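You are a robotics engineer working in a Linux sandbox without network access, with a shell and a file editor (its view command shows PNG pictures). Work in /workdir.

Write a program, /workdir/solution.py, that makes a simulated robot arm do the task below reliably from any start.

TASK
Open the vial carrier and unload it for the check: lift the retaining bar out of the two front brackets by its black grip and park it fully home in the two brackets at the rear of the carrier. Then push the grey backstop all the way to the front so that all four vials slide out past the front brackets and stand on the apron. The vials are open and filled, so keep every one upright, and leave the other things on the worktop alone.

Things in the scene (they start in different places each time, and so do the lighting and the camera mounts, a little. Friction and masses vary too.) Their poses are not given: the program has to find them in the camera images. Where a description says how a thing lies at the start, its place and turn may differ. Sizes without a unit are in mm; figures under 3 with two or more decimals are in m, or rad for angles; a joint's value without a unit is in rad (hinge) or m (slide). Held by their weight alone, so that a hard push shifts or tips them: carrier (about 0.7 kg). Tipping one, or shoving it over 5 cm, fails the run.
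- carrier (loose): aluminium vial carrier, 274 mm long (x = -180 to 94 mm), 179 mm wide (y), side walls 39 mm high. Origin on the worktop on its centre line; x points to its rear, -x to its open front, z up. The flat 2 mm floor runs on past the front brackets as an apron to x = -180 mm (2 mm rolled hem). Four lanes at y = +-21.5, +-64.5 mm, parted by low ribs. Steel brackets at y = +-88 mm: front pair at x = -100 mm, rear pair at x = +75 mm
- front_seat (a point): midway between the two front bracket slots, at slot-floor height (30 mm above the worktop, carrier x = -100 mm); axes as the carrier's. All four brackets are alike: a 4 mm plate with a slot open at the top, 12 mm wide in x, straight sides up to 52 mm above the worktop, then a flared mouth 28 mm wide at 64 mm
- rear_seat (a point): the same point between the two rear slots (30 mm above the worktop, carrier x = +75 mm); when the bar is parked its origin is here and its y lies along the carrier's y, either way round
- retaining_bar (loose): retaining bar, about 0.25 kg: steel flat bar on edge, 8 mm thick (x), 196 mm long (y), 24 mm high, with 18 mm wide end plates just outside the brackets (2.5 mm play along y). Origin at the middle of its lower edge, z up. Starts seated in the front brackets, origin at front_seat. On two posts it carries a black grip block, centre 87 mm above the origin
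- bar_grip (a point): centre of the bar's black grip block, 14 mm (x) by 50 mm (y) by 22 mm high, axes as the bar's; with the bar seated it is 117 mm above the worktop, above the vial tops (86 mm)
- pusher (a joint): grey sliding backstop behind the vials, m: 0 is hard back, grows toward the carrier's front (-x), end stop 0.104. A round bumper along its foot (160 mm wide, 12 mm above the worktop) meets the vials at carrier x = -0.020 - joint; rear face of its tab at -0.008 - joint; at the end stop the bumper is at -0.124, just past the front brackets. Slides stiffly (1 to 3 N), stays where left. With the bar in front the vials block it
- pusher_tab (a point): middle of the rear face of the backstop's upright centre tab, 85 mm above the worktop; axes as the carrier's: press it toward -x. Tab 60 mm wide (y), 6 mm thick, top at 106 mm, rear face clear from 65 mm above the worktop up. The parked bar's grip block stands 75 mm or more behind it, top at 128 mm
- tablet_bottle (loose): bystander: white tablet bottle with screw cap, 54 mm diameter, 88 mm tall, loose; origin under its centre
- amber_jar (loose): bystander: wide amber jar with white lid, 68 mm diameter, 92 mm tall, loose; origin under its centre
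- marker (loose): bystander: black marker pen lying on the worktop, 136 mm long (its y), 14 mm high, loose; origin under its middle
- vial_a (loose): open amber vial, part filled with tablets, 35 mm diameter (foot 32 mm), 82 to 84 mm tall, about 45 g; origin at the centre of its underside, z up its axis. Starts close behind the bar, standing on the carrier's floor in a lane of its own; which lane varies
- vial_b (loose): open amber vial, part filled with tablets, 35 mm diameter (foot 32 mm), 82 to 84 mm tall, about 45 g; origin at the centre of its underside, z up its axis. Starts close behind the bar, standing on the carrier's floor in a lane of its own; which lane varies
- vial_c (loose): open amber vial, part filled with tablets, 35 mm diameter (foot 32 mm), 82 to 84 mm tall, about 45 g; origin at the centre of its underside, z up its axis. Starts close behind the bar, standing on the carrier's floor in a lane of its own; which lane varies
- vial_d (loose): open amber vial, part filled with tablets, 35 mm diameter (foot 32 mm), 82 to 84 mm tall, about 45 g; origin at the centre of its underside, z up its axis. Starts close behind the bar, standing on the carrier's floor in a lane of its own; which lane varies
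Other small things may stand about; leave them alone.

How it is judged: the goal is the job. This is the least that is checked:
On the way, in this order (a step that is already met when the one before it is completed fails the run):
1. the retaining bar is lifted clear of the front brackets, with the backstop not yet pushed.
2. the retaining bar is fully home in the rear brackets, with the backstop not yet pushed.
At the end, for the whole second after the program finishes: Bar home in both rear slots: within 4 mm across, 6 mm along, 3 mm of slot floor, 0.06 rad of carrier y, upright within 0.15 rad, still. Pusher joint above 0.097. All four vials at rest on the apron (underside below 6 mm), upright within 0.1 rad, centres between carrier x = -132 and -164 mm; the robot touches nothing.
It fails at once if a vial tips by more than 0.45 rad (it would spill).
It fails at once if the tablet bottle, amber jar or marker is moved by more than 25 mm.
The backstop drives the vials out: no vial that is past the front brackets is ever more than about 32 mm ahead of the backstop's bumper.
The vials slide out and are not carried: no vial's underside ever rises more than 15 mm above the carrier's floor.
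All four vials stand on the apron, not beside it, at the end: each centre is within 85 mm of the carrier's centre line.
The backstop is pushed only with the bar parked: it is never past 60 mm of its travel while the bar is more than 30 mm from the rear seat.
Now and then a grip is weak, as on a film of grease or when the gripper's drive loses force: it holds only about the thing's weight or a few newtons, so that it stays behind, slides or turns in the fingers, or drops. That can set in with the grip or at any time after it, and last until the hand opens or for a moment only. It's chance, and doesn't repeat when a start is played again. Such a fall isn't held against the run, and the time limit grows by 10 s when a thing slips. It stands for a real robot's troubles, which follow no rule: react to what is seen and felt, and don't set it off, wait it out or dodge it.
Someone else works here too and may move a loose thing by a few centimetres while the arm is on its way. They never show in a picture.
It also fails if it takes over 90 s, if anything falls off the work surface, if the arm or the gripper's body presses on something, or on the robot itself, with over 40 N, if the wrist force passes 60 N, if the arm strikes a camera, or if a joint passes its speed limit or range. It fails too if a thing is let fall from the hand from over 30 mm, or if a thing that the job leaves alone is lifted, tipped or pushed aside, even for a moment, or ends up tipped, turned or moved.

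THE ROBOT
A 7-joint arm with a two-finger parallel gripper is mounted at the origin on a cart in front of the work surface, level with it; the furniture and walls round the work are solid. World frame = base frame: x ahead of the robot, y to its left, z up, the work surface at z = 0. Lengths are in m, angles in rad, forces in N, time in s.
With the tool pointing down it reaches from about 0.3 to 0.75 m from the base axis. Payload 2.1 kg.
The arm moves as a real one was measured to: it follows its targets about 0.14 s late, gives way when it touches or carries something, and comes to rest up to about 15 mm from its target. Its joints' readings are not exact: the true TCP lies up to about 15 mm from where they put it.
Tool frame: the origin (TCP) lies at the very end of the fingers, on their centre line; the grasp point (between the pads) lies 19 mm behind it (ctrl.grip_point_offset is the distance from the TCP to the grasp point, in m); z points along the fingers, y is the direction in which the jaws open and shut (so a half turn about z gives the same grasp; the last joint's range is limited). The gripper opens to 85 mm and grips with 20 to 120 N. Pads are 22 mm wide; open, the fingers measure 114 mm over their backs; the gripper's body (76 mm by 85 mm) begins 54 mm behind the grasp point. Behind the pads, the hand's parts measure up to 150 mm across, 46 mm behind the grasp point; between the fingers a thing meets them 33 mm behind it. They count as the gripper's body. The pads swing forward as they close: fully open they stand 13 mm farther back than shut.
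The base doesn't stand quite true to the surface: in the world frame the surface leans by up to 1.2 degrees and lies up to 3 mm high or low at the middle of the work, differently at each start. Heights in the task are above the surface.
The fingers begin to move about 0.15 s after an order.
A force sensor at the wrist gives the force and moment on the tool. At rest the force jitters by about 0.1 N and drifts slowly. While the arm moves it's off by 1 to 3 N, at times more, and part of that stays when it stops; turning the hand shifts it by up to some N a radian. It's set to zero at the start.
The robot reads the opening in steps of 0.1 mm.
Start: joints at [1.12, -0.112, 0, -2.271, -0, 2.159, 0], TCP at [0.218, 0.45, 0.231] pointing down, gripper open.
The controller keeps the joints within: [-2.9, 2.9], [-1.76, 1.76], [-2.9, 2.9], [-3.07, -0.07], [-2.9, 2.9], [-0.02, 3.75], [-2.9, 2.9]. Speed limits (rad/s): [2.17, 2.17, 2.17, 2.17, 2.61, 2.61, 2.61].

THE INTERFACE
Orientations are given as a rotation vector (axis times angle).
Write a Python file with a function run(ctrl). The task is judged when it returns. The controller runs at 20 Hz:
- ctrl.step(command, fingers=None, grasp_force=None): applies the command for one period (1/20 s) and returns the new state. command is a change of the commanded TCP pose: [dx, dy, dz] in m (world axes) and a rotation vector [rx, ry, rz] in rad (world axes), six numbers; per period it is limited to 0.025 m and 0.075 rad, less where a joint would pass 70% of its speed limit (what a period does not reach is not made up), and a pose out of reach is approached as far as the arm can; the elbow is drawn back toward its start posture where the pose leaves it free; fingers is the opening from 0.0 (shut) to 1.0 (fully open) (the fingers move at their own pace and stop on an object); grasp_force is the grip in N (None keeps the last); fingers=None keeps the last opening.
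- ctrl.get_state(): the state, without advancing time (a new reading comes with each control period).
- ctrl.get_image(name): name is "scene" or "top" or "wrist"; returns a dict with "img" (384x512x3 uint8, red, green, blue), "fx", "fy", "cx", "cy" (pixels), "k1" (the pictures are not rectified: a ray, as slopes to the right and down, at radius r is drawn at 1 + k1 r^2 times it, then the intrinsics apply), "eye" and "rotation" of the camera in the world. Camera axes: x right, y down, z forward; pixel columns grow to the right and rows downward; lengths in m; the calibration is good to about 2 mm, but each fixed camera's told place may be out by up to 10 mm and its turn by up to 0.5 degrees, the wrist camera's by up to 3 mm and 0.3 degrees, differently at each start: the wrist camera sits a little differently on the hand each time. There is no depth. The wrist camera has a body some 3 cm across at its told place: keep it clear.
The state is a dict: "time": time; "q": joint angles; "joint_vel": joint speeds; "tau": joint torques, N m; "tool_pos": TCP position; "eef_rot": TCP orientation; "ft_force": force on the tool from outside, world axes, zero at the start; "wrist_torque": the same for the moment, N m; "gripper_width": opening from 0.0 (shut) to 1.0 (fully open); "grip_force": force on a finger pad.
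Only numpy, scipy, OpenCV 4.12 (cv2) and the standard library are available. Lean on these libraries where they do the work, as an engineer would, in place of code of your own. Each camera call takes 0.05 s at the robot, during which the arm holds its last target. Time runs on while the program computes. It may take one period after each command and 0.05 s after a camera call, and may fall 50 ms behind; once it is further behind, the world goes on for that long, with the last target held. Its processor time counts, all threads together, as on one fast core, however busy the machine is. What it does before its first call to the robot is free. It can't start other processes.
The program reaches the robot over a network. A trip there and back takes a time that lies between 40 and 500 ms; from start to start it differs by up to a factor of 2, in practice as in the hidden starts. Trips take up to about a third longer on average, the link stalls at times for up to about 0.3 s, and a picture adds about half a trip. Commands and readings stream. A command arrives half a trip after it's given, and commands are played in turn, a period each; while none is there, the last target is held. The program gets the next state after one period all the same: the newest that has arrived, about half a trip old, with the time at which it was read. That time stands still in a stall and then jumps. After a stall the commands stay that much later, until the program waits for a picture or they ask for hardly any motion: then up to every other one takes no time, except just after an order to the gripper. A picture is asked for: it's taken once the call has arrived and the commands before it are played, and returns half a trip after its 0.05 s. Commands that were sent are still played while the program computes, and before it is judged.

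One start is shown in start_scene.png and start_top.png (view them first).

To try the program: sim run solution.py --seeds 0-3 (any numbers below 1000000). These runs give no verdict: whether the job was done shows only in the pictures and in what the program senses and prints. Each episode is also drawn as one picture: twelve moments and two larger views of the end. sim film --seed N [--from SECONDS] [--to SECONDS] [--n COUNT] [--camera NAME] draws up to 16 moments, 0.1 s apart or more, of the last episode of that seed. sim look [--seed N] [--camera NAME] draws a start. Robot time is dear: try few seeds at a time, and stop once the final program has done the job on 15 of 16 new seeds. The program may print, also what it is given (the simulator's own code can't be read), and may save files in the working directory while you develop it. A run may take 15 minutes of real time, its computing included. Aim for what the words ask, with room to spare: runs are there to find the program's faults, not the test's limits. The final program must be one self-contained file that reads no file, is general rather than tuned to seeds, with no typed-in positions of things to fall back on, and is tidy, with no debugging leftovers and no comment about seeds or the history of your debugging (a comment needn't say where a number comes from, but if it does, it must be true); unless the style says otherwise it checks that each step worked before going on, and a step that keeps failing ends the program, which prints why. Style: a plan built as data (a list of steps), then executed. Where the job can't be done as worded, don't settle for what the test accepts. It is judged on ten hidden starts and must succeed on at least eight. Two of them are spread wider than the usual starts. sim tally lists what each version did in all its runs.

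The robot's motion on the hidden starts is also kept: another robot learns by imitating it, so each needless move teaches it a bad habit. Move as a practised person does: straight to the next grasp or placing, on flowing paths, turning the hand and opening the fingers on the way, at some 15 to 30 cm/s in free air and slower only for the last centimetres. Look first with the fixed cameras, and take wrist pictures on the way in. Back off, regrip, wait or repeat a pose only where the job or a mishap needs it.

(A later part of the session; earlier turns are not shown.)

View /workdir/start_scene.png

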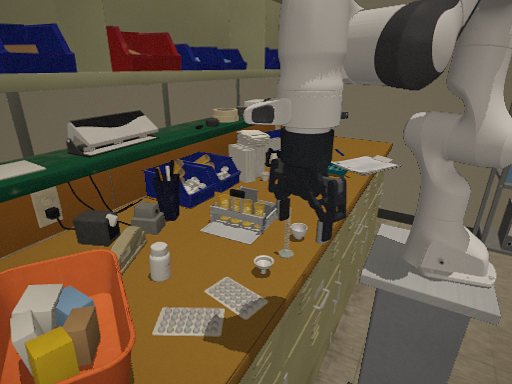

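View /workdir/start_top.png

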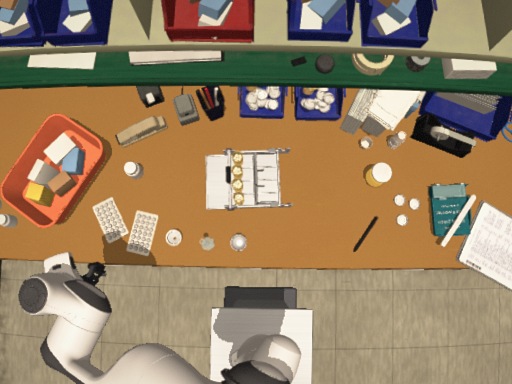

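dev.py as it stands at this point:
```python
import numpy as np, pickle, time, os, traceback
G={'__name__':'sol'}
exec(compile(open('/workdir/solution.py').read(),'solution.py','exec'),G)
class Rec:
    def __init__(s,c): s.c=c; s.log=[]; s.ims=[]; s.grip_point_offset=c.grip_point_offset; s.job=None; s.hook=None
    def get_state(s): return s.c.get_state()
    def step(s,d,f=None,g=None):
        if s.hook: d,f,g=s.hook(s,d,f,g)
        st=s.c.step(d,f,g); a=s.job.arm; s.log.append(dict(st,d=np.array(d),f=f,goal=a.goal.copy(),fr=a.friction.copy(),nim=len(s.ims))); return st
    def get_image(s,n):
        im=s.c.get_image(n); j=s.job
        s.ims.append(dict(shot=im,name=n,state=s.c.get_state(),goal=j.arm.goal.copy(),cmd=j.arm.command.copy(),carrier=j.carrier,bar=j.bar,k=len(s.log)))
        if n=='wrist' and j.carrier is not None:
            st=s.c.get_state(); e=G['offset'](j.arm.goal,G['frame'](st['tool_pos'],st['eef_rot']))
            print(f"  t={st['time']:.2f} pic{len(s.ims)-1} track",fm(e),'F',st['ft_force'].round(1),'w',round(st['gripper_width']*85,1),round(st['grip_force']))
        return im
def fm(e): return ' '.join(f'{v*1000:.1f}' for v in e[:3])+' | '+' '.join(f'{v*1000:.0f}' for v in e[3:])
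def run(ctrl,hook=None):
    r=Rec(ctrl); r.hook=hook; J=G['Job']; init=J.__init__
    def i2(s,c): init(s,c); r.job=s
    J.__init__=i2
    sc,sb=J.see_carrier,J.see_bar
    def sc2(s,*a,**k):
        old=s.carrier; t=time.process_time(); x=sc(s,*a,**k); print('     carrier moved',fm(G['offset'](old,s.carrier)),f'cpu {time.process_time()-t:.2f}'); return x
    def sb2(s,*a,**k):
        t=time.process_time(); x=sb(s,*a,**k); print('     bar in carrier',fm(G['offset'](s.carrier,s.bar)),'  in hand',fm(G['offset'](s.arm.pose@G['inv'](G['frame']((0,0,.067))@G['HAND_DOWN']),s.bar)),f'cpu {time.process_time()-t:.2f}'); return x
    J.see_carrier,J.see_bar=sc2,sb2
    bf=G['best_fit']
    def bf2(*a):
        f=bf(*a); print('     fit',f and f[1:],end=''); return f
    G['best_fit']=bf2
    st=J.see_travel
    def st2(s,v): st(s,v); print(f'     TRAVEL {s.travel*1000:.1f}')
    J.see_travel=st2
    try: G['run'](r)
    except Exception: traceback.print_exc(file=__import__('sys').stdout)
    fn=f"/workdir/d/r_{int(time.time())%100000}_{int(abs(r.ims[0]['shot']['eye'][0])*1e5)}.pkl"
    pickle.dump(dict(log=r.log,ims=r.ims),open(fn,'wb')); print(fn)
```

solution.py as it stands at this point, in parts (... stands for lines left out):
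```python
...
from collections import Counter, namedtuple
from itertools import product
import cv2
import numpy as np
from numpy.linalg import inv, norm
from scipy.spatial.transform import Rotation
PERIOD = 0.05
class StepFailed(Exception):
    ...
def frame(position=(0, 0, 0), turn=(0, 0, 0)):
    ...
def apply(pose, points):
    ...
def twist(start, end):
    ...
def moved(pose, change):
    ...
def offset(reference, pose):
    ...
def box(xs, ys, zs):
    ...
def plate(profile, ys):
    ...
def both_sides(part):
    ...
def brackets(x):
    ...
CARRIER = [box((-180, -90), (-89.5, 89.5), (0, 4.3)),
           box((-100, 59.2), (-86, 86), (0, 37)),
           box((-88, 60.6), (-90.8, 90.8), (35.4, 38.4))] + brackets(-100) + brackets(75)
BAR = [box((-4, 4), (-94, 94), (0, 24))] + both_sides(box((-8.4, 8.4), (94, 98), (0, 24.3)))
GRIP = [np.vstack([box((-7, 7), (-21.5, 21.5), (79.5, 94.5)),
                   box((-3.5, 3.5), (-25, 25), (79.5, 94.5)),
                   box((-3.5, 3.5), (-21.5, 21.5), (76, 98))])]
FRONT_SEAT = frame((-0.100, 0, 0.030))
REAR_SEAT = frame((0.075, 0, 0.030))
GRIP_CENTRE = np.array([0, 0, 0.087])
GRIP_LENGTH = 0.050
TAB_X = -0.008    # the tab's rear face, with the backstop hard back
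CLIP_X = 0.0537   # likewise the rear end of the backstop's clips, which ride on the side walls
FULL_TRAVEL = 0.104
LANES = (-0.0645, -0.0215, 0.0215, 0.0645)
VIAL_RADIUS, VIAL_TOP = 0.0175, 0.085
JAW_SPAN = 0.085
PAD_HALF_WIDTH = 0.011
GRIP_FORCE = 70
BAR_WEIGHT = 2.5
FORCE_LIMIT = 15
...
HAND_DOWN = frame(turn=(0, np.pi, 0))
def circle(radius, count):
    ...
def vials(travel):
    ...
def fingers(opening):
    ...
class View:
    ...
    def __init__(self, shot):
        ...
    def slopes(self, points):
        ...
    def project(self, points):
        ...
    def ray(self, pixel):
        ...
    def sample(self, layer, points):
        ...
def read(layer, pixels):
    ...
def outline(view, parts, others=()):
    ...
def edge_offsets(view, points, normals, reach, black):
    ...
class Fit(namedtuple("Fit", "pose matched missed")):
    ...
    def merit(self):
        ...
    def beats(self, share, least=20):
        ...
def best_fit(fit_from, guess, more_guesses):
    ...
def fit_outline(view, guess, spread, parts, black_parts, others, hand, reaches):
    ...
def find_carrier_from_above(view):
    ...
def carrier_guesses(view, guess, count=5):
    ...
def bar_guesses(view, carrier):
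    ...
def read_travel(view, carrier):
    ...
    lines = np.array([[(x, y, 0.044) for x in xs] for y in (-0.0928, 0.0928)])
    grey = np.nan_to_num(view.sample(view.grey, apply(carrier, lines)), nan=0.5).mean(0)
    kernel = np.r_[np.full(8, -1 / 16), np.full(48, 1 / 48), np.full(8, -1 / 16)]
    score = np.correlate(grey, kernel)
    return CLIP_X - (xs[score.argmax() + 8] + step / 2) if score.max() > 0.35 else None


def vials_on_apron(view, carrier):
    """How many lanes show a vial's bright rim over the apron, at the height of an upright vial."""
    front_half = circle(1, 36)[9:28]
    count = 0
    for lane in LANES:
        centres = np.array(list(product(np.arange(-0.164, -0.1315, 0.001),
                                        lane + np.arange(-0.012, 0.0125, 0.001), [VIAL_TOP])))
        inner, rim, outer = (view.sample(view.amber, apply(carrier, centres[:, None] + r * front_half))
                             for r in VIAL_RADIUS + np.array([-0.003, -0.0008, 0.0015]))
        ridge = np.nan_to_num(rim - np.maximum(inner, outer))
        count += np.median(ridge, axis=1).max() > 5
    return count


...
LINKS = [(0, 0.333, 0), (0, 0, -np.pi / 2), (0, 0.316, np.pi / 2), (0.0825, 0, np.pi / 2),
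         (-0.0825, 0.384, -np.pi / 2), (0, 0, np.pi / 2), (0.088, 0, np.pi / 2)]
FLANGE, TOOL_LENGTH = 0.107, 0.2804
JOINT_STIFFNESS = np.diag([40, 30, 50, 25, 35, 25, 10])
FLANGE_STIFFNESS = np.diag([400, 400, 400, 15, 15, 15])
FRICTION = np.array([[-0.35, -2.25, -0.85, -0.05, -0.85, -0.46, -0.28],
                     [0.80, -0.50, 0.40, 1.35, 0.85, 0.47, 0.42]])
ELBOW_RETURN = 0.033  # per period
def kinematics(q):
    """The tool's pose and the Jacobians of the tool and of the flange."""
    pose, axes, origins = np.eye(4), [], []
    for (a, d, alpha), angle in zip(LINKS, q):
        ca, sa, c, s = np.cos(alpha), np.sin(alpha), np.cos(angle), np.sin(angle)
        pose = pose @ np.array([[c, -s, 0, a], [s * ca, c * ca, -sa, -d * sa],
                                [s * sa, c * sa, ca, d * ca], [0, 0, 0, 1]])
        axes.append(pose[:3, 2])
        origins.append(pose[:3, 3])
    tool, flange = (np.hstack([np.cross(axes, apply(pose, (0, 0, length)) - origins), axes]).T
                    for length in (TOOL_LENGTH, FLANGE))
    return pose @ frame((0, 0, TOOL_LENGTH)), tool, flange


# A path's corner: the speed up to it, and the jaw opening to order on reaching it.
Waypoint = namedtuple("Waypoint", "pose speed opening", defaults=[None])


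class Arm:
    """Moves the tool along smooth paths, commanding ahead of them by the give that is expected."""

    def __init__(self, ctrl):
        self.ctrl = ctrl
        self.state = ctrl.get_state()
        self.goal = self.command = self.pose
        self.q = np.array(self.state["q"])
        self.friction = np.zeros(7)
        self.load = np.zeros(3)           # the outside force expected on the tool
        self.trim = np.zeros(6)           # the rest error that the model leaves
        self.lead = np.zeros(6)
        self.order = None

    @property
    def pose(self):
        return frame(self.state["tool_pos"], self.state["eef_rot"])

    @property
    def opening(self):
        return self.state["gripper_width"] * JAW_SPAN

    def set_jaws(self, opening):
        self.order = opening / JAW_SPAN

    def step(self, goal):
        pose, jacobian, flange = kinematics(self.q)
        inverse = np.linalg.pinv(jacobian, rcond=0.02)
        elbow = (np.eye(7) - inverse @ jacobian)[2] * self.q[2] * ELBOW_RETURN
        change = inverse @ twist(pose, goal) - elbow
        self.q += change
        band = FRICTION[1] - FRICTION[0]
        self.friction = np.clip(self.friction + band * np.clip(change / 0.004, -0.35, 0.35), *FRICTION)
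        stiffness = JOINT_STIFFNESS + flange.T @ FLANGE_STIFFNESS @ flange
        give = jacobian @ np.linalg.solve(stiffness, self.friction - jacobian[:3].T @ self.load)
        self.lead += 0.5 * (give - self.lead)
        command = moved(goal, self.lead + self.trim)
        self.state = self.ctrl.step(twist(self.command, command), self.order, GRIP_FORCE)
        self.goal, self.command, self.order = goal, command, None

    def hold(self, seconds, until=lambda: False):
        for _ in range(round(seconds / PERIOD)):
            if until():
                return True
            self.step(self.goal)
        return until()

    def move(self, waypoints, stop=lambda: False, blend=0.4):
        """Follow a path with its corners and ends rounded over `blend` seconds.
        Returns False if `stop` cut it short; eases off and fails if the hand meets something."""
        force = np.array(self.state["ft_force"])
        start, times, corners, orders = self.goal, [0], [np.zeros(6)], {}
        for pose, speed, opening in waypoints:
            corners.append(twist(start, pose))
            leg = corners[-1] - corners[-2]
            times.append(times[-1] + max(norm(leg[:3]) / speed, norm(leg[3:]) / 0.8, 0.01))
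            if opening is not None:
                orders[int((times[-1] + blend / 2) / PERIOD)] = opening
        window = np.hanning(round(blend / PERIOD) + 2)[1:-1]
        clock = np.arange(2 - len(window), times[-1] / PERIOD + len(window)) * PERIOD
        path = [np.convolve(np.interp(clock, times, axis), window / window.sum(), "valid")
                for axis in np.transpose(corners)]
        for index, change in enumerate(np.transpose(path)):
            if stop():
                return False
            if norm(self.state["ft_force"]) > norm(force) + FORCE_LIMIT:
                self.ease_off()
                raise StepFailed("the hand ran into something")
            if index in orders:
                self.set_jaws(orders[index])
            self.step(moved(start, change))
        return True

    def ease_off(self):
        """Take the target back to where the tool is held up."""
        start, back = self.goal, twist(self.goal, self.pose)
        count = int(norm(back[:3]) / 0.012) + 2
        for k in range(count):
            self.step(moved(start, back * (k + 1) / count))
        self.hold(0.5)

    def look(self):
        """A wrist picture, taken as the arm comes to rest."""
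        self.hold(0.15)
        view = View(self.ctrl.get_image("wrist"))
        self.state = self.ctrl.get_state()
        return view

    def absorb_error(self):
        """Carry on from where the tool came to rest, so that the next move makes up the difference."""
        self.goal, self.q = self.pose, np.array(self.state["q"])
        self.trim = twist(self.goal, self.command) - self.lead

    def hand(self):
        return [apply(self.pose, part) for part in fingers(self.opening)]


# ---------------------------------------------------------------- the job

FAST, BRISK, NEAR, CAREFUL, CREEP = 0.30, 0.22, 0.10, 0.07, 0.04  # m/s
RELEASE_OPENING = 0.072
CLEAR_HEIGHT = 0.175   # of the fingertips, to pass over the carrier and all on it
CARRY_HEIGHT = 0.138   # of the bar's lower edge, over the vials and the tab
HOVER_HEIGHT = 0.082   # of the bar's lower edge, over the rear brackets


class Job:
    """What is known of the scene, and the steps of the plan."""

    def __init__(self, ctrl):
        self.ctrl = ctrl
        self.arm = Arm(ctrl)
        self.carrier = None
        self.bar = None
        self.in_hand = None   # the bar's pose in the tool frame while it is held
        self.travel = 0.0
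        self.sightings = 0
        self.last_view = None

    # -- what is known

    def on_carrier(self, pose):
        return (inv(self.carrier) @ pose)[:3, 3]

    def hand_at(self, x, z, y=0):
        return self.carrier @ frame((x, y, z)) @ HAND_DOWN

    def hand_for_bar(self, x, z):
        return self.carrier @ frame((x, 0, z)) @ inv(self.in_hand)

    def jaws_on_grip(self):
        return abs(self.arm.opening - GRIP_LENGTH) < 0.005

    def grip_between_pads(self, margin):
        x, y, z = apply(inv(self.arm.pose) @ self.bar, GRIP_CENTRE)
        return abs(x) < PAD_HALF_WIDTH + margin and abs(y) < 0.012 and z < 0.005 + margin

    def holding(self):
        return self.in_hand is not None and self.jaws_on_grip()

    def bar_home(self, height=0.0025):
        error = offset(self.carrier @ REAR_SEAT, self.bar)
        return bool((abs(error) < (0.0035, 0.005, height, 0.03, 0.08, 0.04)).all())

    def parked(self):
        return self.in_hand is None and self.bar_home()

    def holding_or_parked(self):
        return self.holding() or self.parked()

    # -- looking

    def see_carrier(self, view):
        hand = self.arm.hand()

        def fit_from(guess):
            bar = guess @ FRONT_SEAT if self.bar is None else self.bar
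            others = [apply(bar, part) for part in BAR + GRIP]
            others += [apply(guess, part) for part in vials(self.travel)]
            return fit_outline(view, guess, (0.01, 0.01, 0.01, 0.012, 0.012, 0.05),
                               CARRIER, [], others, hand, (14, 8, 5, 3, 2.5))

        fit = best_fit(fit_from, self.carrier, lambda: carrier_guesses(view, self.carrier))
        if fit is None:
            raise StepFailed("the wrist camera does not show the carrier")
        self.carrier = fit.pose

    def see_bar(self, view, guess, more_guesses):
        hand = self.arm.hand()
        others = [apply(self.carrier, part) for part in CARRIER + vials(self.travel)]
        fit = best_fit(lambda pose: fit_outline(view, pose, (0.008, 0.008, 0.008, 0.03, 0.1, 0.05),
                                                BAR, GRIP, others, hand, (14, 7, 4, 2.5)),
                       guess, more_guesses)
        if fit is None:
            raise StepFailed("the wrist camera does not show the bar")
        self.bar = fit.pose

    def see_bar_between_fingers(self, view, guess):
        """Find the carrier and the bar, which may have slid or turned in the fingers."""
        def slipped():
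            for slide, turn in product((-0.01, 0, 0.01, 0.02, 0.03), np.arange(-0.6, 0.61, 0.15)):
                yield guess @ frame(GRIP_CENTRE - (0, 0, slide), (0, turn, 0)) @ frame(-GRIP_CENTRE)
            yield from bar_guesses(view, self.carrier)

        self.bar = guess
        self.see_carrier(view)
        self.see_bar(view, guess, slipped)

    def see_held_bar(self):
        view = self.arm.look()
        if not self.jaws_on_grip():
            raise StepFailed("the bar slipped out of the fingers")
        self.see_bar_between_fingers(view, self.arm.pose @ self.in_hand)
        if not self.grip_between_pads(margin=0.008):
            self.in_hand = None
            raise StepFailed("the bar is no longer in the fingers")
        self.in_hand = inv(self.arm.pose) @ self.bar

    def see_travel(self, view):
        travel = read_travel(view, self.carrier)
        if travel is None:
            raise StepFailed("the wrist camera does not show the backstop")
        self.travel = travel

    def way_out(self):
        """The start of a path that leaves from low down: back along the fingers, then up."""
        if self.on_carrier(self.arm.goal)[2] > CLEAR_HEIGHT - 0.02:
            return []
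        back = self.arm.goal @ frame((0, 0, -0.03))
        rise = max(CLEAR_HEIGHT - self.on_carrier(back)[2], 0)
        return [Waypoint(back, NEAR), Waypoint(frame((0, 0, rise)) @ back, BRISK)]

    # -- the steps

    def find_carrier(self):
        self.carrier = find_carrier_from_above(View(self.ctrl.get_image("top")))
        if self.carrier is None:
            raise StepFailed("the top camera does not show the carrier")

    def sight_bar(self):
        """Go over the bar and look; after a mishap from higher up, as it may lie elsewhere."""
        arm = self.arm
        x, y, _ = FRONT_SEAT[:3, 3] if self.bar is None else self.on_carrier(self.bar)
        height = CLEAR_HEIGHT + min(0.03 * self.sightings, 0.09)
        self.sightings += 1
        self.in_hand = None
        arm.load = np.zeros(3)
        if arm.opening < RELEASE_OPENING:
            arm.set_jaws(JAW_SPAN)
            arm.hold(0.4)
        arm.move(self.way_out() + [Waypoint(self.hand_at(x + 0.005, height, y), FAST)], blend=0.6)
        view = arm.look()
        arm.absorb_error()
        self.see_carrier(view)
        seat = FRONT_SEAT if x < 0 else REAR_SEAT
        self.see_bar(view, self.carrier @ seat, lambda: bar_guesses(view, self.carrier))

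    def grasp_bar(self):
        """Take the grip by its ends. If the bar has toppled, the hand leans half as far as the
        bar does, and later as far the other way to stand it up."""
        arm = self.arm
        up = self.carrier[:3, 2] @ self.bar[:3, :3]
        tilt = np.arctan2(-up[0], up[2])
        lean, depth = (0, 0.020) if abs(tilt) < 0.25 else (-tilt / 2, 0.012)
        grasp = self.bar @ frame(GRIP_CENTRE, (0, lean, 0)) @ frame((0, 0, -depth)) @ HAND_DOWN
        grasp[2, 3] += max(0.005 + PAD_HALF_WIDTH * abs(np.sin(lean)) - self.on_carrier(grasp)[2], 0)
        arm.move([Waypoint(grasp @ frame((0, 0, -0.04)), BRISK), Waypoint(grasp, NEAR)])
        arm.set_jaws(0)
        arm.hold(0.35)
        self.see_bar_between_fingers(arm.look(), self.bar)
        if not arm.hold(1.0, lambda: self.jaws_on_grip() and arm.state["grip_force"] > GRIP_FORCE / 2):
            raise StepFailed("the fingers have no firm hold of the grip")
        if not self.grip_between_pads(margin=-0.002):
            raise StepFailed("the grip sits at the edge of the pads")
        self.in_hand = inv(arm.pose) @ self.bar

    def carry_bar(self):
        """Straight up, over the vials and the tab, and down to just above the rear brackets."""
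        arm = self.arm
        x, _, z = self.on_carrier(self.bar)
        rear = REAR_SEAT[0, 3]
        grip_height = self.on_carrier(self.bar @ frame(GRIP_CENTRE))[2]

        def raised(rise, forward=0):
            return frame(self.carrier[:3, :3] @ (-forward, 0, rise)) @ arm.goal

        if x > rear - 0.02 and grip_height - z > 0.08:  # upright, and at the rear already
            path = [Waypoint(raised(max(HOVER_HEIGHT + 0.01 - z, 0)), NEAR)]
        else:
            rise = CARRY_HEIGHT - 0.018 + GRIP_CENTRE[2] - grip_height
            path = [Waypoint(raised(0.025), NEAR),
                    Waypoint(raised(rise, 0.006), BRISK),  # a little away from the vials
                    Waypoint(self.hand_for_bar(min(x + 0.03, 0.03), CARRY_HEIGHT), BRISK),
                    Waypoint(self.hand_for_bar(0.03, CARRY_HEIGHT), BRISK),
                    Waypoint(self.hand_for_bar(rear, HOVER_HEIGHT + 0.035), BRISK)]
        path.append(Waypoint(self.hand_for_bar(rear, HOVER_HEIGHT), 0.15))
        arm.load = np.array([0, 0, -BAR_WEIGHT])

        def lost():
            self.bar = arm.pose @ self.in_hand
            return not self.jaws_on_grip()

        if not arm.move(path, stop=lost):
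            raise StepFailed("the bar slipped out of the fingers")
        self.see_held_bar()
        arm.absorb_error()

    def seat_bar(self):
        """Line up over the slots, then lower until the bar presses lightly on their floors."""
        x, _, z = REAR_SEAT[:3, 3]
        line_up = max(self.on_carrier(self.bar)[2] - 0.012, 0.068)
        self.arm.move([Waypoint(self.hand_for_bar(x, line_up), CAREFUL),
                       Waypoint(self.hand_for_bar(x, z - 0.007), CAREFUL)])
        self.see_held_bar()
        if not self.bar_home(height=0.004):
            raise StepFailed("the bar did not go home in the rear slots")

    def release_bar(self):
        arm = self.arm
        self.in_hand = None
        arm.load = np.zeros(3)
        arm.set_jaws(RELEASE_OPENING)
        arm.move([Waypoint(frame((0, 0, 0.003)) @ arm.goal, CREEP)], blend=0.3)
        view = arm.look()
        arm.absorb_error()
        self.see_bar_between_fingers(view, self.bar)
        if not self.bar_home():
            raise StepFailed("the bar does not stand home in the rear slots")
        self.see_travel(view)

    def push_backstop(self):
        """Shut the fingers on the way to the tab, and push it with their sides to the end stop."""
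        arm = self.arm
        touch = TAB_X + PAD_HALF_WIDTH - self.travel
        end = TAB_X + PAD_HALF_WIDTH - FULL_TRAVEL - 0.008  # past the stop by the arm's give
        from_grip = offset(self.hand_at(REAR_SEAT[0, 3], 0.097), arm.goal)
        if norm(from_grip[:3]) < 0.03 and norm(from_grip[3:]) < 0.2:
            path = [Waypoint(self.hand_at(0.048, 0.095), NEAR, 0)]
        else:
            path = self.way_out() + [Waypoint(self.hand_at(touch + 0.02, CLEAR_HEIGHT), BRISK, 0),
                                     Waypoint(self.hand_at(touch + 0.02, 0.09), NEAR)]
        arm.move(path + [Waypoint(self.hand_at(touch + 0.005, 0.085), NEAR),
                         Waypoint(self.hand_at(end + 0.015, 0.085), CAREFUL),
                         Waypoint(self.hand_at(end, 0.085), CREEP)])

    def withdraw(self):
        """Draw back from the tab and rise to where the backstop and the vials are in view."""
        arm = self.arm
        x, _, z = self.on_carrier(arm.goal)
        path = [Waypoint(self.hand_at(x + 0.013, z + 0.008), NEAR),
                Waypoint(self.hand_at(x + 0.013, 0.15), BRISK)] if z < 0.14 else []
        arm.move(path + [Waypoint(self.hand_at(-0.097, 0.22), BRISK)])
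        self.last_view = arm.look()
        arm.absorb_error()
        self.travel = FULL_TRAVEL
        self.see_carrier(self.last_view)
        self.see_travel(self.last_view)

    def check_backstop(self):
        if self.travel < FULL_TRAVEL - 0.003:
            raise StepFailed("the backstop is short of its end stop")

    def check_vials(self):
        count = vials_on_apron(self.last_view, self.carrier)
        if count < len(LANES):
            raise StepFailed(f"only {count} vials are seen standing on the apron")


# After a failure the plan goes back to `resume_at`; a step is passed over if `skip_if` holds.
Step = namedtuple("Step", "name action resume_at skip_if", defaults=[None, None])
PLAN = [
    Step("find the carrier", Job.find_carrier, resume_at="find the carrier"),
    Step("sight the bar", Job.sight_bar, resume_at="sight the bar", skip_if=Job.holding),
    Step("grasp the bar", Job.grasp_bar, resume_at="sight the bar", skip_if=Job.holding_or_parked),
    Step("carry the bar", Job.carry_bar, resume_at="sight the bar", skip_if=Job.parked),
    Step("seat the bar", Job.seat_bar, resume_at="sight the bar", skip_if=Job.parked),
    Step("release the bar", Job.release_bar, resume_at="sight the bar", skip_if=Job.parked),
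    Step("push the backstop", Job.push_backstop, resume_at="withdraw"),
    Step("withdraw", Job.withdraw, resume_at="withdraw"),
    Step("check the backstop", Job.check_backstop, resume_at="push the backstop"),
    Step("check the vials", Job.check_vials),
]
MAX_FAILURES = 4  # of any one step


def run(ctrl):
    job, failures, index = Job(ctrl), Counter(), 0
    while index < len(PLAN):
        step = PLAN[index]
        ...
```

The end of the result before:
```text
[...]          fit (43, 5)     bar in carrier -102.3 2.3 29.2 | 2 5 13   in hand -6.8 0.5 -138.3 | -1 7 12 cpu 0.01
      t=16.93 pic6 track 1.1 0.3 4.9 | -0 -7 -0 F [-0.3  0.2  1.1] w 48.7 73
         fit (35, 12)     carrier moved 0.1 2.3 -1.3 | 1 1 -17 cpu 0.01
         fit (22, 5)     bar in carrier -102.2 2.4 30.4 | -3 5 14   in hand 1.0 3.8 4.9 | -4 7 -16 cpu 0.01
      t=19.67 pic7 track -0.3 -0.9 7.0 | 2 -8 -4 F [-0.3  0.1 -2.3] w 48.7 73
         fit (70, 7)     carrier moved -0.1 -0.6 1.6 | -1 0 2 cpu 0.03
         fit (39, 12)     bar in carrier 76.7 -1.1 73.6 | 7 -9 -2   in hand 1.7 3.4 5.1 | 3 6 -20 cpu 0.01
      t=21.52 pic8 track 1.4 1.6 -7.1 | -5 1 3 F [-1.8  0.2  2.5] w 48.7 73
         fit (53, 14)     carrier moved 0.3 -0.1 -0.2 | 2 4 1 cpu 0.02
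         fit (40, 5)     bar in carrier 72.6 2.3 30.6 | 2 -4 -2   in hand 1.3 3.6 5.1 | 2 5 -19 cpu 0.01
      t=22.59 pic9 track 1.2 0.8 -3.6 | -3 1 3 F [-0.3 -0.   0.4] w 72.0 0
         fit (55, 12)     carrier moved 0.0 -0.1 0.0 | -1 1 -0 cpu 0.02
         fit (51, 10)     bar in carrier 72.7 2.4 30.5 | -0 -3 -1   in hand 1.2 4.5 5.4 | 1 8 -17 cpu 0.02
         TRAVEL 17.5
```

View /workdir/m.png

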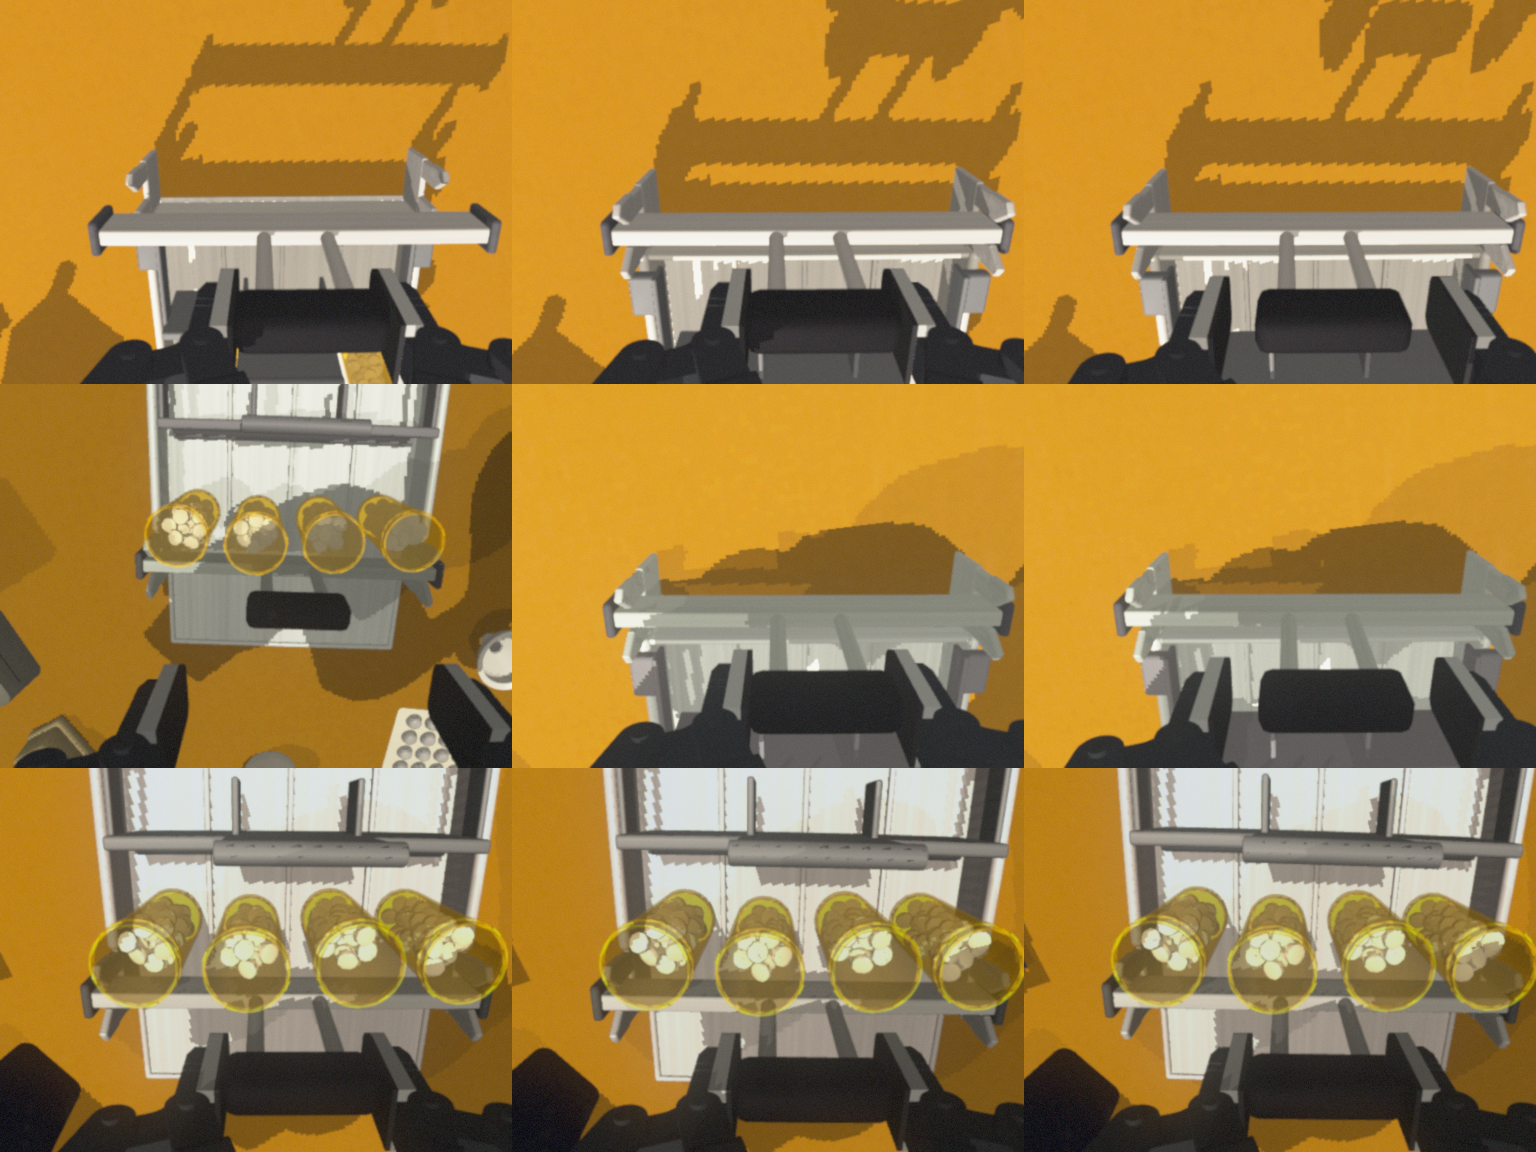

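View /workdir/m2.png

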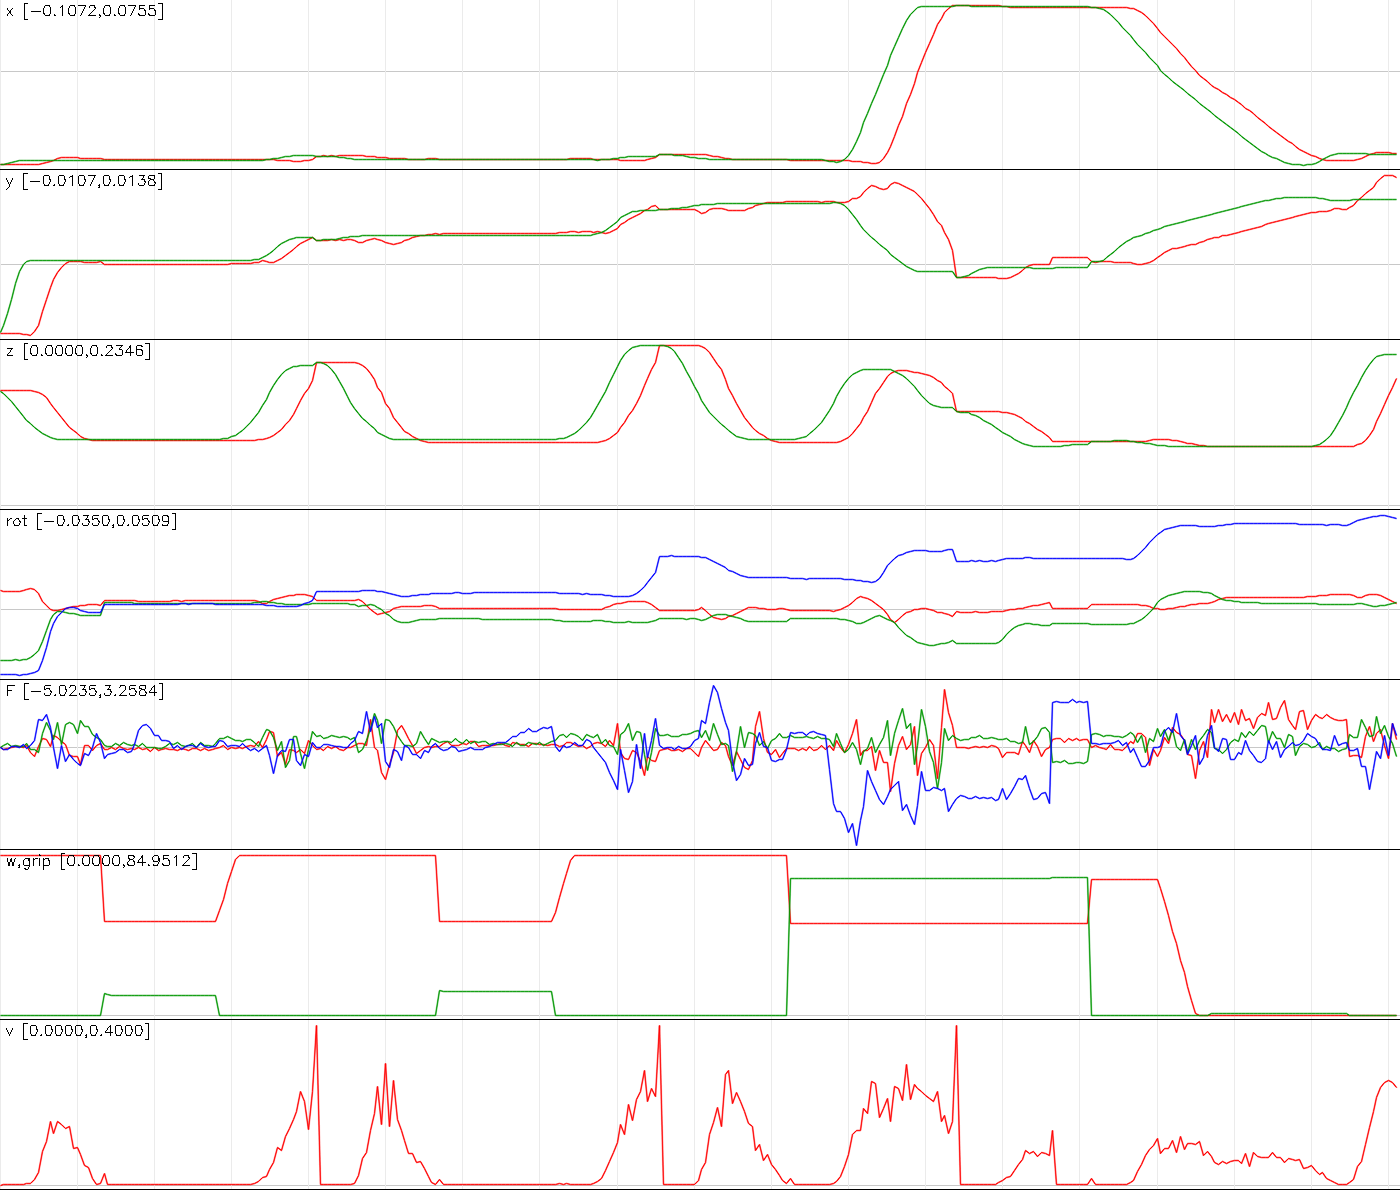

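```bash
cd /workdir; python3 - <<'E'
s=open('solution.py').read()
def rep(a,b):
    global s
    assert s.count(a)==1,a
    s=s.replace(a,b)
rep('''def vials_on_apron''','''def camera_shift(view, tool):
    """How far along the jaws' line the wrist camera sits from its told place, going by where the
    tips of the fully open pads show in the picture."""
    shifts = []
    for side in (-1, 1):
        tip = apply(tool, [(x, side * JAW_SPAN / 2, -0.013) for x in np.linspace(-0.007, 0.007, 8)])
        per_metre = (view.project(tip - side * 0.001 * tool[:3, 1]) - view.project(tip)) / 0.001
        scale = norm(per_metre, axis=1)
        gaps = edge_offsets(view, tip, per_metre / scale[:, None], 18, black=True) / scale
        if np.isfinite(gaps).sum() < 4:
            return 0.0
        shifts.append(side * np.nanmedian(gaps))
    return np.mean(shifts) if np.ptp(shifts) < 0.003 else 0.0


def vials_on_apron''')
rep('''        self.lead += 0.5 * (give - self.lead)
        command = moved(goal, self.lead + self.trim)''','''        self.lead += 0.5 * (give + self.trim - self.lead)
        command = moved(goal, self.lead)''')
rep('''        self.goal, self.q = self.pose, np.array(self.state["q"])
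        self.trim = twist(self.goal, self.command) - self.lead
''','''        error = twist(self.pose, self.goal)
        self.goal, self.q = self.pose, np.array(self.state["q"])
        self.trim = self.trim + error
        self.lead += error

    def unload(self):
        self.load, self.trim = np.zeros(3), np.zeros(6)
''')
rep('''        self.state = self.ctrl.get_state()
        return view''','''        self.state = self.ctrl.get_state()
        if self.camera_shift is None and self.state["gripper_width"] > 0.99:
            self.camera_shift = camera_shift(view, self.pose)
        view.pose[:3, 3] += (self.camera_shift or 0) * self.pose[:3, 1]
        return view''')
rep('''        self.order = None

    @property''','''        self.order = None
        self.camera_shift = None

    @property''')
rep('''        self.in_hand = None
        arm.load = np.zeros(3)
        if arm''','''        self.in_hand = None
        arm.unload()
        if arm''')
rep('''        view = arm.look()
        arm.absorb_error()
        self.see_carrier(view)
''','''        view = arm.look()
        self.see_carrier(view)
''')
rep('''        arm.load = np.zeros(3)
        arm.set_jaws(RELEASE''','''        arm.unload()
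        arm.set_jaws(RELEASE''')
rep('''        view = arm.look()
        arm.absorb_error()
        self.see_bar_between_fingers(view, self.bar)
''','''        self.see_bar_between_fingers(arm.look(), self.bar)
''')
rep('''rear slots")
        self.see_travel(view)
''','''rear slots")
''')
rep('''        self.last_view = arm.look()
        arm.absorb_error()
''','''        self.last_view = arm.look()
''')
rep('''    def grasp_bar(self):
        """Take the grip by its ends. If''','''    def reach_grip(self):
        """Bring the pads beside the grip's ends. If''')
rep('''the hand leans half as far as the
        bar does, and later as far the other way to stand it up."""''','''the hand leans half
        as far as the bar does, and later as far the other way to stand it up."""''')
rep('''        arm.set_jaws(0)
        arm.hold(0.35)
        self.see_bar_between_fingers(arm.look(), self.bar)
        if not arm.hold(1.0, lambda: self.jaws_on_grip() and arm.state["grip_force"] > GRIP_FORCE / 2):
            raise StepFailed("the fingers have no firm hold of the grip")
        if not self.grip_between_pads(margin=-0.002):
            raise StepFailed("the grip sits at the edge of the pads")
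''','''
    def close_fingers(self):
        arm = self.arm
        if self.jaws_on_grip():  # the last hold was weak: let go and take a fresh one
            arm.set_jaws(RELEASE_OPENING)
            arm.hold(0.35)
        arm.set_jaws(0)
        arm.hold(0.35)
        self.see_bar_between_fingers(arm.look(), self.bar)
        if not (arm.hold(0.5, self.jaws_on_grip) and self.grip_between_pads(margin=-0.002)):
            raise StepFailed("the grip is not between the pads")

    def check_hold(self):
        arm = self.arm
        if not arm.hold(0.25, lambda: arm.state["grip_force"] > 0.7 * GRIP_FORCE):
            raise StepFailed("the hold is weak")
''')
rep('''    Step("grasp the bar", Job.grasp_bar, resume_at="sight the bar", skip_if=Job.holding_or_parked),
''','''    Step("reach the grip", Job.reach_grip, resume_at="sight the bar", skip_if=Job.holding_or_parked),
    Step("close the fingers", Job.close_fingers, resume_at="sight the bar", skip_if=Job.holding_or_parked),
    Step("check the hold", Job.check_hold, resume_at="close the fingers", skip_if=Job.holding_or_parked),
''')
rep("MAX_FAILURES = 4","MAX_FAILURES = 5")
rep("max() > 5","max() > 10")
open('solution.py','w').write(s)
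E
cat > t3.py <<'E'
import pickle,glob
from solution import *
for f in sorted(glob.glob('d/r_15[5-9]*')):
    d=pickle.load(open(f,'rb')); I=d['ims'][1]; P=lambda I:frame(I['state']['tool_pos'],I['state']['eef_rot'])
    sh=camera_shift(View(I['shot']),P(I)); I=d['ims'][2]
    class c:
        get_state=lambda:I['state']
    j=Job(c); j.carrier=I['carrier']; j.see_bar_between_fingers(View(I['shot']),I['bar'])
    print(f,round(sh*1000,1),(apply(inv(P(I))@j.bar,GRIP_CENTRE)*1000).round(1))
E
python3 t3.py
```

```text
d/r_15526_30318.pkl -0.1 [  0.3   0.6 -21.9]
d/r_15526_32044.pkl -2.5 [  0.8   3.1 -21.6]
d/r_15528_28233.pkl -0.9 [  0.1   0.2 -21.8]
d/r_15661_26016.pkl -2.7 [ -0.2   1.5 -21.5]
d/r_15662_30837.pkl -3.6 [ -0.3   3.5 -22.2]
d/r_15663_31610.pkl -0.3 [  0.8  -0.9 -21.2]
d/r_15665_26422.pkl -1.3 [  0.9   0.2 -22.6]
d/r_15687_26262.pkl 0.6 [  0.6  -0.  -21.4]
d/r_15709_27696.pkl -4.4 [ -0.3   4.  -21.5]
```

```bash
cd /workdir; mk(){ cat > drop_$1.py <<E
exec(open('/workdir/dev.py').read().replace('def run(ctrl,hook=None)','def run0(ctrl,hook=None)'))
N=[0]
def hook(r,d,f,g):
    j=r.job
    if N[0]==0 and j.in_hand is not None:
        x,y,z=j.on_carrier(j.arm.goal@j.in_hand)
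        if $2: N[0]=1; print('  DROP at',x,z); return d,0.66,g
    elif 0<N[0]<5:
        N[0]+=1
        if N[0]==5: return d,0,g
    return d,f,g
def run(ctrl): run0(ctrl,hook)
E
}; mk a "z>0.045"; mk b "x>-0.09"; mk c "x>0.0"
sim run drop_a.py --seeds 20 > oa.txt; sim run drop_b.py --seeds 21 > ob.txt; sim run drop_c.py --seeds 22 > oc.txt; cut -c1-150 oa.txt ob.txt oc.txt
```

```text
seed 20: ran (22.57 s, 0.32 s of it while the program computed)
  peaks (forces smoothed over 0.04 s; joint_speed as a share of its limit): {'wrist_N': 7.07, 'joint_speed': 0.39}
  printed:
      t=3.43 pic1 track 0.7 -0.7 -1.4 | -3 0 -2 F [-2.6 -1.5  0.4] w 85.0 0
         fit (56, 4)     carrier moved -4.9 11.5 7.0 | 22 -8 1 cpu 0.22
         fit (51, 3)     bar in carrier -101.8 -1.2 29.0 | -0 1 1   in hand -11.2 9.9 -74.2 | 19 -7 -0 cpu 0.02
      t=5.67 pic2 track 0.3 -0.5 0.3 | -0 2 1 F [-3.  -1.4  3.4] w 48.5 73
         fit (37, 4)     carrier moved 0.0 0.1 -0.6 | -0 -1 0 cpu 0.01
         fit (24, 3)     bar in carrier -101.8 -1.3 30.4 | -1 3 2   in hand 0.4 0.5 1.0 | -2 -1 2 cpu 0.01
      DROP at -0.10154106824648614 0.04905964394245721
    'carry the bar' failed: the bar slipped out of the fingers.
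      t=8.46 pic3 track 0.4 -2.0 -1.8 | 1 0 0 F [-2.7 -1.6  0.1] w 85.0 0
         fit (39, 10)     carrier moved -0.1 0.4 1.3 | -2 -2 -0 cpu 0.02
         fit (52, 0)     bar in carrier -102.6 0.9 29.1 | 3 4 -2   in hand -3.2 1.4 -109.7 | 2 2 -1 cpu 0.01
      t=10.65 pic4 track -0.3 0.4 -0.6 | -1 -2 -0 F [-2.8 -1.5  1.2] w 48.5 72
         fit (39, 3)     carrier moved 0.5 -0.4 -1.2 | 2 1 1 cpu 0.02
         fit (23, 4)     bar in carrier -102.8 2.3 30.1 | -6 4 1   in hand -0.2 0.4 -0.6 | -8 3 4 cpu 0.01
      t=13.42 pic5 track 0.1 0.3 2.7 | 3 -3 -4 F [-2.8 -1.5 -2.1] w 48.5 73
         fit (70, 5)     carrier moved 1.2 -1.7 1.3 | 0 -1 -1 cpu 0.02
         fit (43, 8)     bar in carrier 73.5 1.4 77.8 | 1 -2 4   in hand -0.6 -0.0 -0.6 | -4 2 2 cpu 0.01
      t=15.30 pic6 track 0.2 -0.0 -6.9 | -4 1 4 F [-3.4 -1.1  5.3] w 48.5 73
         fit (60, 7)     carrier moved -0.0 -0.4 -0.3 | -2 5 2 cpu 0.01
         fit (41, 4)     bar in carrier 75.1 0.6 30.8 | 0 -6 -4   in hand -0.1 0.1 -0.5 | -10 2 4 cpu 0.01
      t=16.38 pic7 track 1.7 -0.1 -3.6 | -3 3 2 F [-2.5 -1.4 -0.1] w 72.0 0
         fit (58, 10)     carrier moved 0.0 0.0 0.1 | 1 0 -0 cpu 0.03
         fit (62, 8)     bar in carrier 75.0 0.6 30.3 | -1 -9 -6   in hand 1.4 0.2 -0.5 | -9 -4 -0 cpu 0.01
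      t=21.09 pic8 track -2.6 0.1 -5.2 | -4 -3 3 F [-2.7 -1.3 -0.1] w 0.0 0
         fit (67, 14)     carrier moved -4.4 1.9 0.5 | 5 -0 3 cpu 0.02
         TRAVEL 104.0
    Done: the bar is parked and the vials stand on the apron.
    /workdir/d/r_15854_28959.pkl
seed 20 drawn, picture: /workdir/pics/film_17_20.png
1 run
seed 21: ran (32.81 s, 2.54 s of it while the program computed)
  peaks (forces smoothed over 0.04 s; joint_speed as a share of its limit): {'wrist_N': 8.42, 'joint_speed': 0.44}
  printed:
      t=2.89 pic1 track -0.6 -0.5 -1.2 | -3 0 -4 F [ 0.1  0.3 -0.3] w 85.0 0
         fit (59, 4)     carrier moved 13.2 -1.0 7.5 | -8 -5 3 cpu 0.14
         fit (52, 1)     bar in carrier -101.0 -0.4 29.1 | -1 1 0   in hand 6.5 -1.4 -73.1 | -12 -4 -1 cpu 0.01
      t=4.89 pic2 track -0.5 0.2 -0.0 | -1 1 0 F [-1.2  0.1  3.8] w 48.5 73
         fit (40, 5)     carrier moved -0.0 0.1 -0.7 | -1 -2 1 cpu 0.01
         fit (23, 3)     bar in carrier -101.1 -1.6 30.5 | -2 3 2   in hand -0.5 -1.4 0.5 | -3 -1 3 cpu 0.01
      DROP at -0.08114335183943819 0.1313146009419726
    'carry the bar' failed: the bar slipped out of the fingers.
      t=8.10 pic3 track 0.9 -0.8 0.0 | -3 -3 -4 F [-0.4  0.3 -0.2] w 85.0 0
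         fit (31, 10)     carrier moved 0.6 -0.1 1.4 | -0 -2 1 cpu 0.02
         fit (38, 18)     bar in carrier -48.2 8.4 20.8 | 84 44 24   in hand 14.0 2.1 -115.9 | 81 45 21 cpu 0.22
      t=10.41 pic4 track -0.2 -0.9 -1.5 | -5 1 -2 F [-1.4  0.3  1.4] w 49.1 72
         fit None'close the fingers' failed: the wrist camera does not show the carrier.
      t=12.90 pic5 track -0.2 -1.9 -1.9 | 0 6 -2 F [-0.   0.1 -0. ] w 85.0 0
         fit (83, 27)     carrier moved -0.3 0.1 0.1 | -1 -4 -1 cpu 0.02
         fit (37, 11)     bar in carrier -48.4 7.4 19.4 | 102 51 43   in hand -4.5 1.0 -150.5 | 100 41 41 cpu 0.28
      t=15.37 pic6 track 0.4 -0.6 -1.8 | -5 4 2 F [-0.9  0.4  1.4] w 49.0 72
         fit None'close the fingers' failed: the wrist camera does not show the carrier.
      t=17.96 pic7 track -1.4 -1.8 -1.1 | -2 1 -2 F [-0.2 -0.  -0.2] w 85.0 0
         fit (91, 32)     carrier moved 0.2 0.3 0.2 | 1 0 1 cpu 0.02
         fit (29, 21)     bar in carrier -46.2 -6.2 18.1 | -26 25 53   in hand -3.8 -11.9 -180.7 | -27 24 52 cpu 0.34
      t=20.63 pic8 track 0.4 1.7 -2.2 | -7 0 -1 F [ 1.1 -0.1 -1.3] w 51.7 17
         fit (20, 6)     carrier moved -0.8 0.2 -1.7 | -4 2 1 cpu 0.02
         fit None'close the fingers' failed: the wrist camera does not show the bar.
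      t=23.47 pic9 track 0.7 -1.6 -4.6 | -2 9 -2 F [ 0.1  0.2 -0.2] w 85.0 0
         fit (90, 34)     carrier moved 0.6 -0.2 2.0 | 6 -3 -0 cpu 0.02
         fit (28, 20)     bar in carrier -86.3 -10.7 32.5 | -63 514 64   in hand -42.6 -3.4 -168.7 | -58 502 63 cpu 0.23
      t=25.98 pic10 track 0.2 1.5 -2.4 | -7 -0 -1 F [-0.5  0.5  0.9] w 49.2 71
         fit (22, 5)     carrier moved 0.5 -0.1 -2.4 | 0 6 1 cpu 0.02
         fit None'close the fingers' failed: the wrist camera does not show the bar.
      t=28.61 pic11 track 1.1 -2.9 -1.9 | 0 6 -2 F [ 0.2 -0.2 -0.2] w 85.0 0
         fit (61, 18)     carrier moved -0.5 -0.4 2.6 | -3 -2 -2 cpu 0.01
         fit (30, 17)     bar in carrier -66.8 -9.1 23.0 | -51 260 51   in hand 17.2 4.1 -174.3 | -54 252 47 cpu 0.23
      t=31.11 pic12 track 0.1 1.6 -2.3 | -6 0 -0 F [-0.5 -0.1  1.3] w 49.4 72
         fit (21, 8)     carrier moved -0.1 0.2 -2.3 | -4 -3 4 cpu 0.02
         fit None'close the fingers' failed: the wrist camera does not show the bar.
    Giving up.
    /workdir/d/r_15958_32404.pkl
seed 21 drawn, picture: /workdir/pics/film_18_21.png
1 run
seed 22: ran (52.4 s, 2.88 s of it while the program computed)
  peaks (forces smoothed over 0.04 s; joint_speed as a share of its limit): {'wrist_N': 21.01, 'joint_speed': 0.63}
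  printed:
      t=3.30 pic1 track 0.8 -0.2 -1.0 | -3 -1 -2 F [ 0.8 -0.3  0. ] w 85.0 0
         fit (54, 12)     carrier moved 2.8 7.8 3.2 | 1 -5 19 cpu 0.02
         fit (53, 1)     bar in carrier -101.0 1.0 29.0 | -1 1 -0   in hand -2.7 6.7 -77.4 | -2 -3 17 cpu 0.01
      t=5.38 pic2 track 0.6 -0.3 0.7 | 0 3 1 F [ 1.4 -0.7  1.7] w 48.7 73
         fit (41, 4)     carrier moved -0.5 0.2 -0.7 | -1 1 1 cpu 0.02
         fit (25, 3)     bar in carrier -100.5 1.1 30.5 | 1 2 -1   in hand 0.9 0.5 1.7 | 1 -1 1 cpu 0.01
      DROP at 0.006854474431811697 0.13765835757382466
    'carry the bar' failed: the bar slipped out of the fingers.
      t=8.75 pic3 track 1.9 0.7 -1.8 | 0 6 1 F [ 0.4 -0.5 -0.2] w 85.0 0
         fit (89, 27)     carrier moved 3.2 -1.9 1.2 | -2 -6 3 cpu 0.02
         fit (48, 5)     bar in carrier 31.6 -5.2 56.1 | -14 2127 43   in hand 2.7 -2.8 -82.3 | -20 2114 44 cpu 0.39
    'reach the grip' failed: the hand ran into something.
      t=14.80 pic4 track 3.9 1.3 -3.5 | -1 -9 2 F [ 0.5 -0.9  0.3] w 85.0 0
         fit (101, 12)     carrier moved 0.7 -0.2 -0.0 | 1 -5 1 cpu 0.02
         fit (45, 5)     bar in carrier 31.7 -5.0 55.6 | -15 2132 38   in hand -2.4 -1.6 -115.7 | -18 2136 39 cpu 0.28
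    'reach the grip' failed: the hand ran into something.
      t=20.66 pic5 track 5.3 1.4 -5.6 | -1 -20 -2 F [ 1.3 -0.9  0.3] w 85.0 0
         fit (107, 10)     carrier moved 0.3 0.0 0.5 | -2 0 -1 cpu 0.02
         fit (44, 5)     bar in carrier 31.7 -5.2 55.3 | -13 2132 42   in hand -3.7 -1.7 -147.7 | -12 2153 38 cpu 0.47
      t=24.05 pic6 track 21.7 9.9 -14.6 | -15 -38 -19 F [ 1.  -0.8  9.6] w 10.9 0
         fit None'close the fingers' failed: the wrist camera does not show the carrier.
      t=27.98 pic7 track 5.8 1.5 -7.2 | -1 -27 -3 F [ 0.9 -1.2 -0.2] w 85.0 0
         fit (104, 11)     carrier moved -0.1 0.1 0.0 | 3 0 0 cpu 0.02
         fit (43, 5)     bar in carrier 31.7 -5.0 55.3 | -21 2133 32   in hand -5.2 -1.5 -149.8 | -17 2160 34 cpu 0.22
    'reach the grip' failed: the hand ran into something.
      t=34.03 pic8 track 5.9 1.3 -8.4 | -0 -33 -3 F [ 0.6 -0.9  0.3] w 85.0 0
         fit (108, 10)     carrier moved -0.0 0.0 0.1 | 1 -0 -0 cpu 0.02
         fit (43, 5)     bar in carrier 32.1 -5.2 55.3 | -10 2140 43   in hand -6.0 -1.6 -151.0 | -6 2173 42 cpu 0.40
      t=37.35 pic9 track 21.8 10.0 -13.2 | -14 -46 -20 F [ 1.1 -0.2  8.4] w 12.3 0
         fit None'close the fingers' failed: the wrist camera does not show the carrier.
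      t=41.32 pic10 track 6.1 1.4 -9.0 | 0 -36 -3 F [ 0.7 -0.9  0.4] w 85.0 0
         fit (105, 11)     carrier moved 0.0 -0.0 -0.1 | -3 -0 -0 cpu 0.01
         fit (43, 5)     bar in carrier 31.8 -5.1 55.5 | -19 2137 36   in hand -7.1 -1.1 -151.5 | -16 2173 31 cpu 0.65
    'reach the grip' failed: the hand ran into something.
      t=47.83 pic11 track 6.4 1.3 -9.8 | 0 -40 -4 F [ 0.4 -1.3  0.1] w 85.0 0
         fit (107, 9)     carrier moved -0.0 0.0 0.1 | 0 0 -0 cpu 0.02
         fit (43, 5)     bar in carrier 31.9 -5.0 55.3 | -18 2137 36   in hand -7.3 -1.2 -152.3 | -13 2178 35 cpu 0.41
    'reach the grip' failed: the hand ran into something.
    Giving up.
    /workdir/d/r_16055_31102.pkl
seed 22 drawn, picture: /workdir/pics/film_19_22.png
1 run
```

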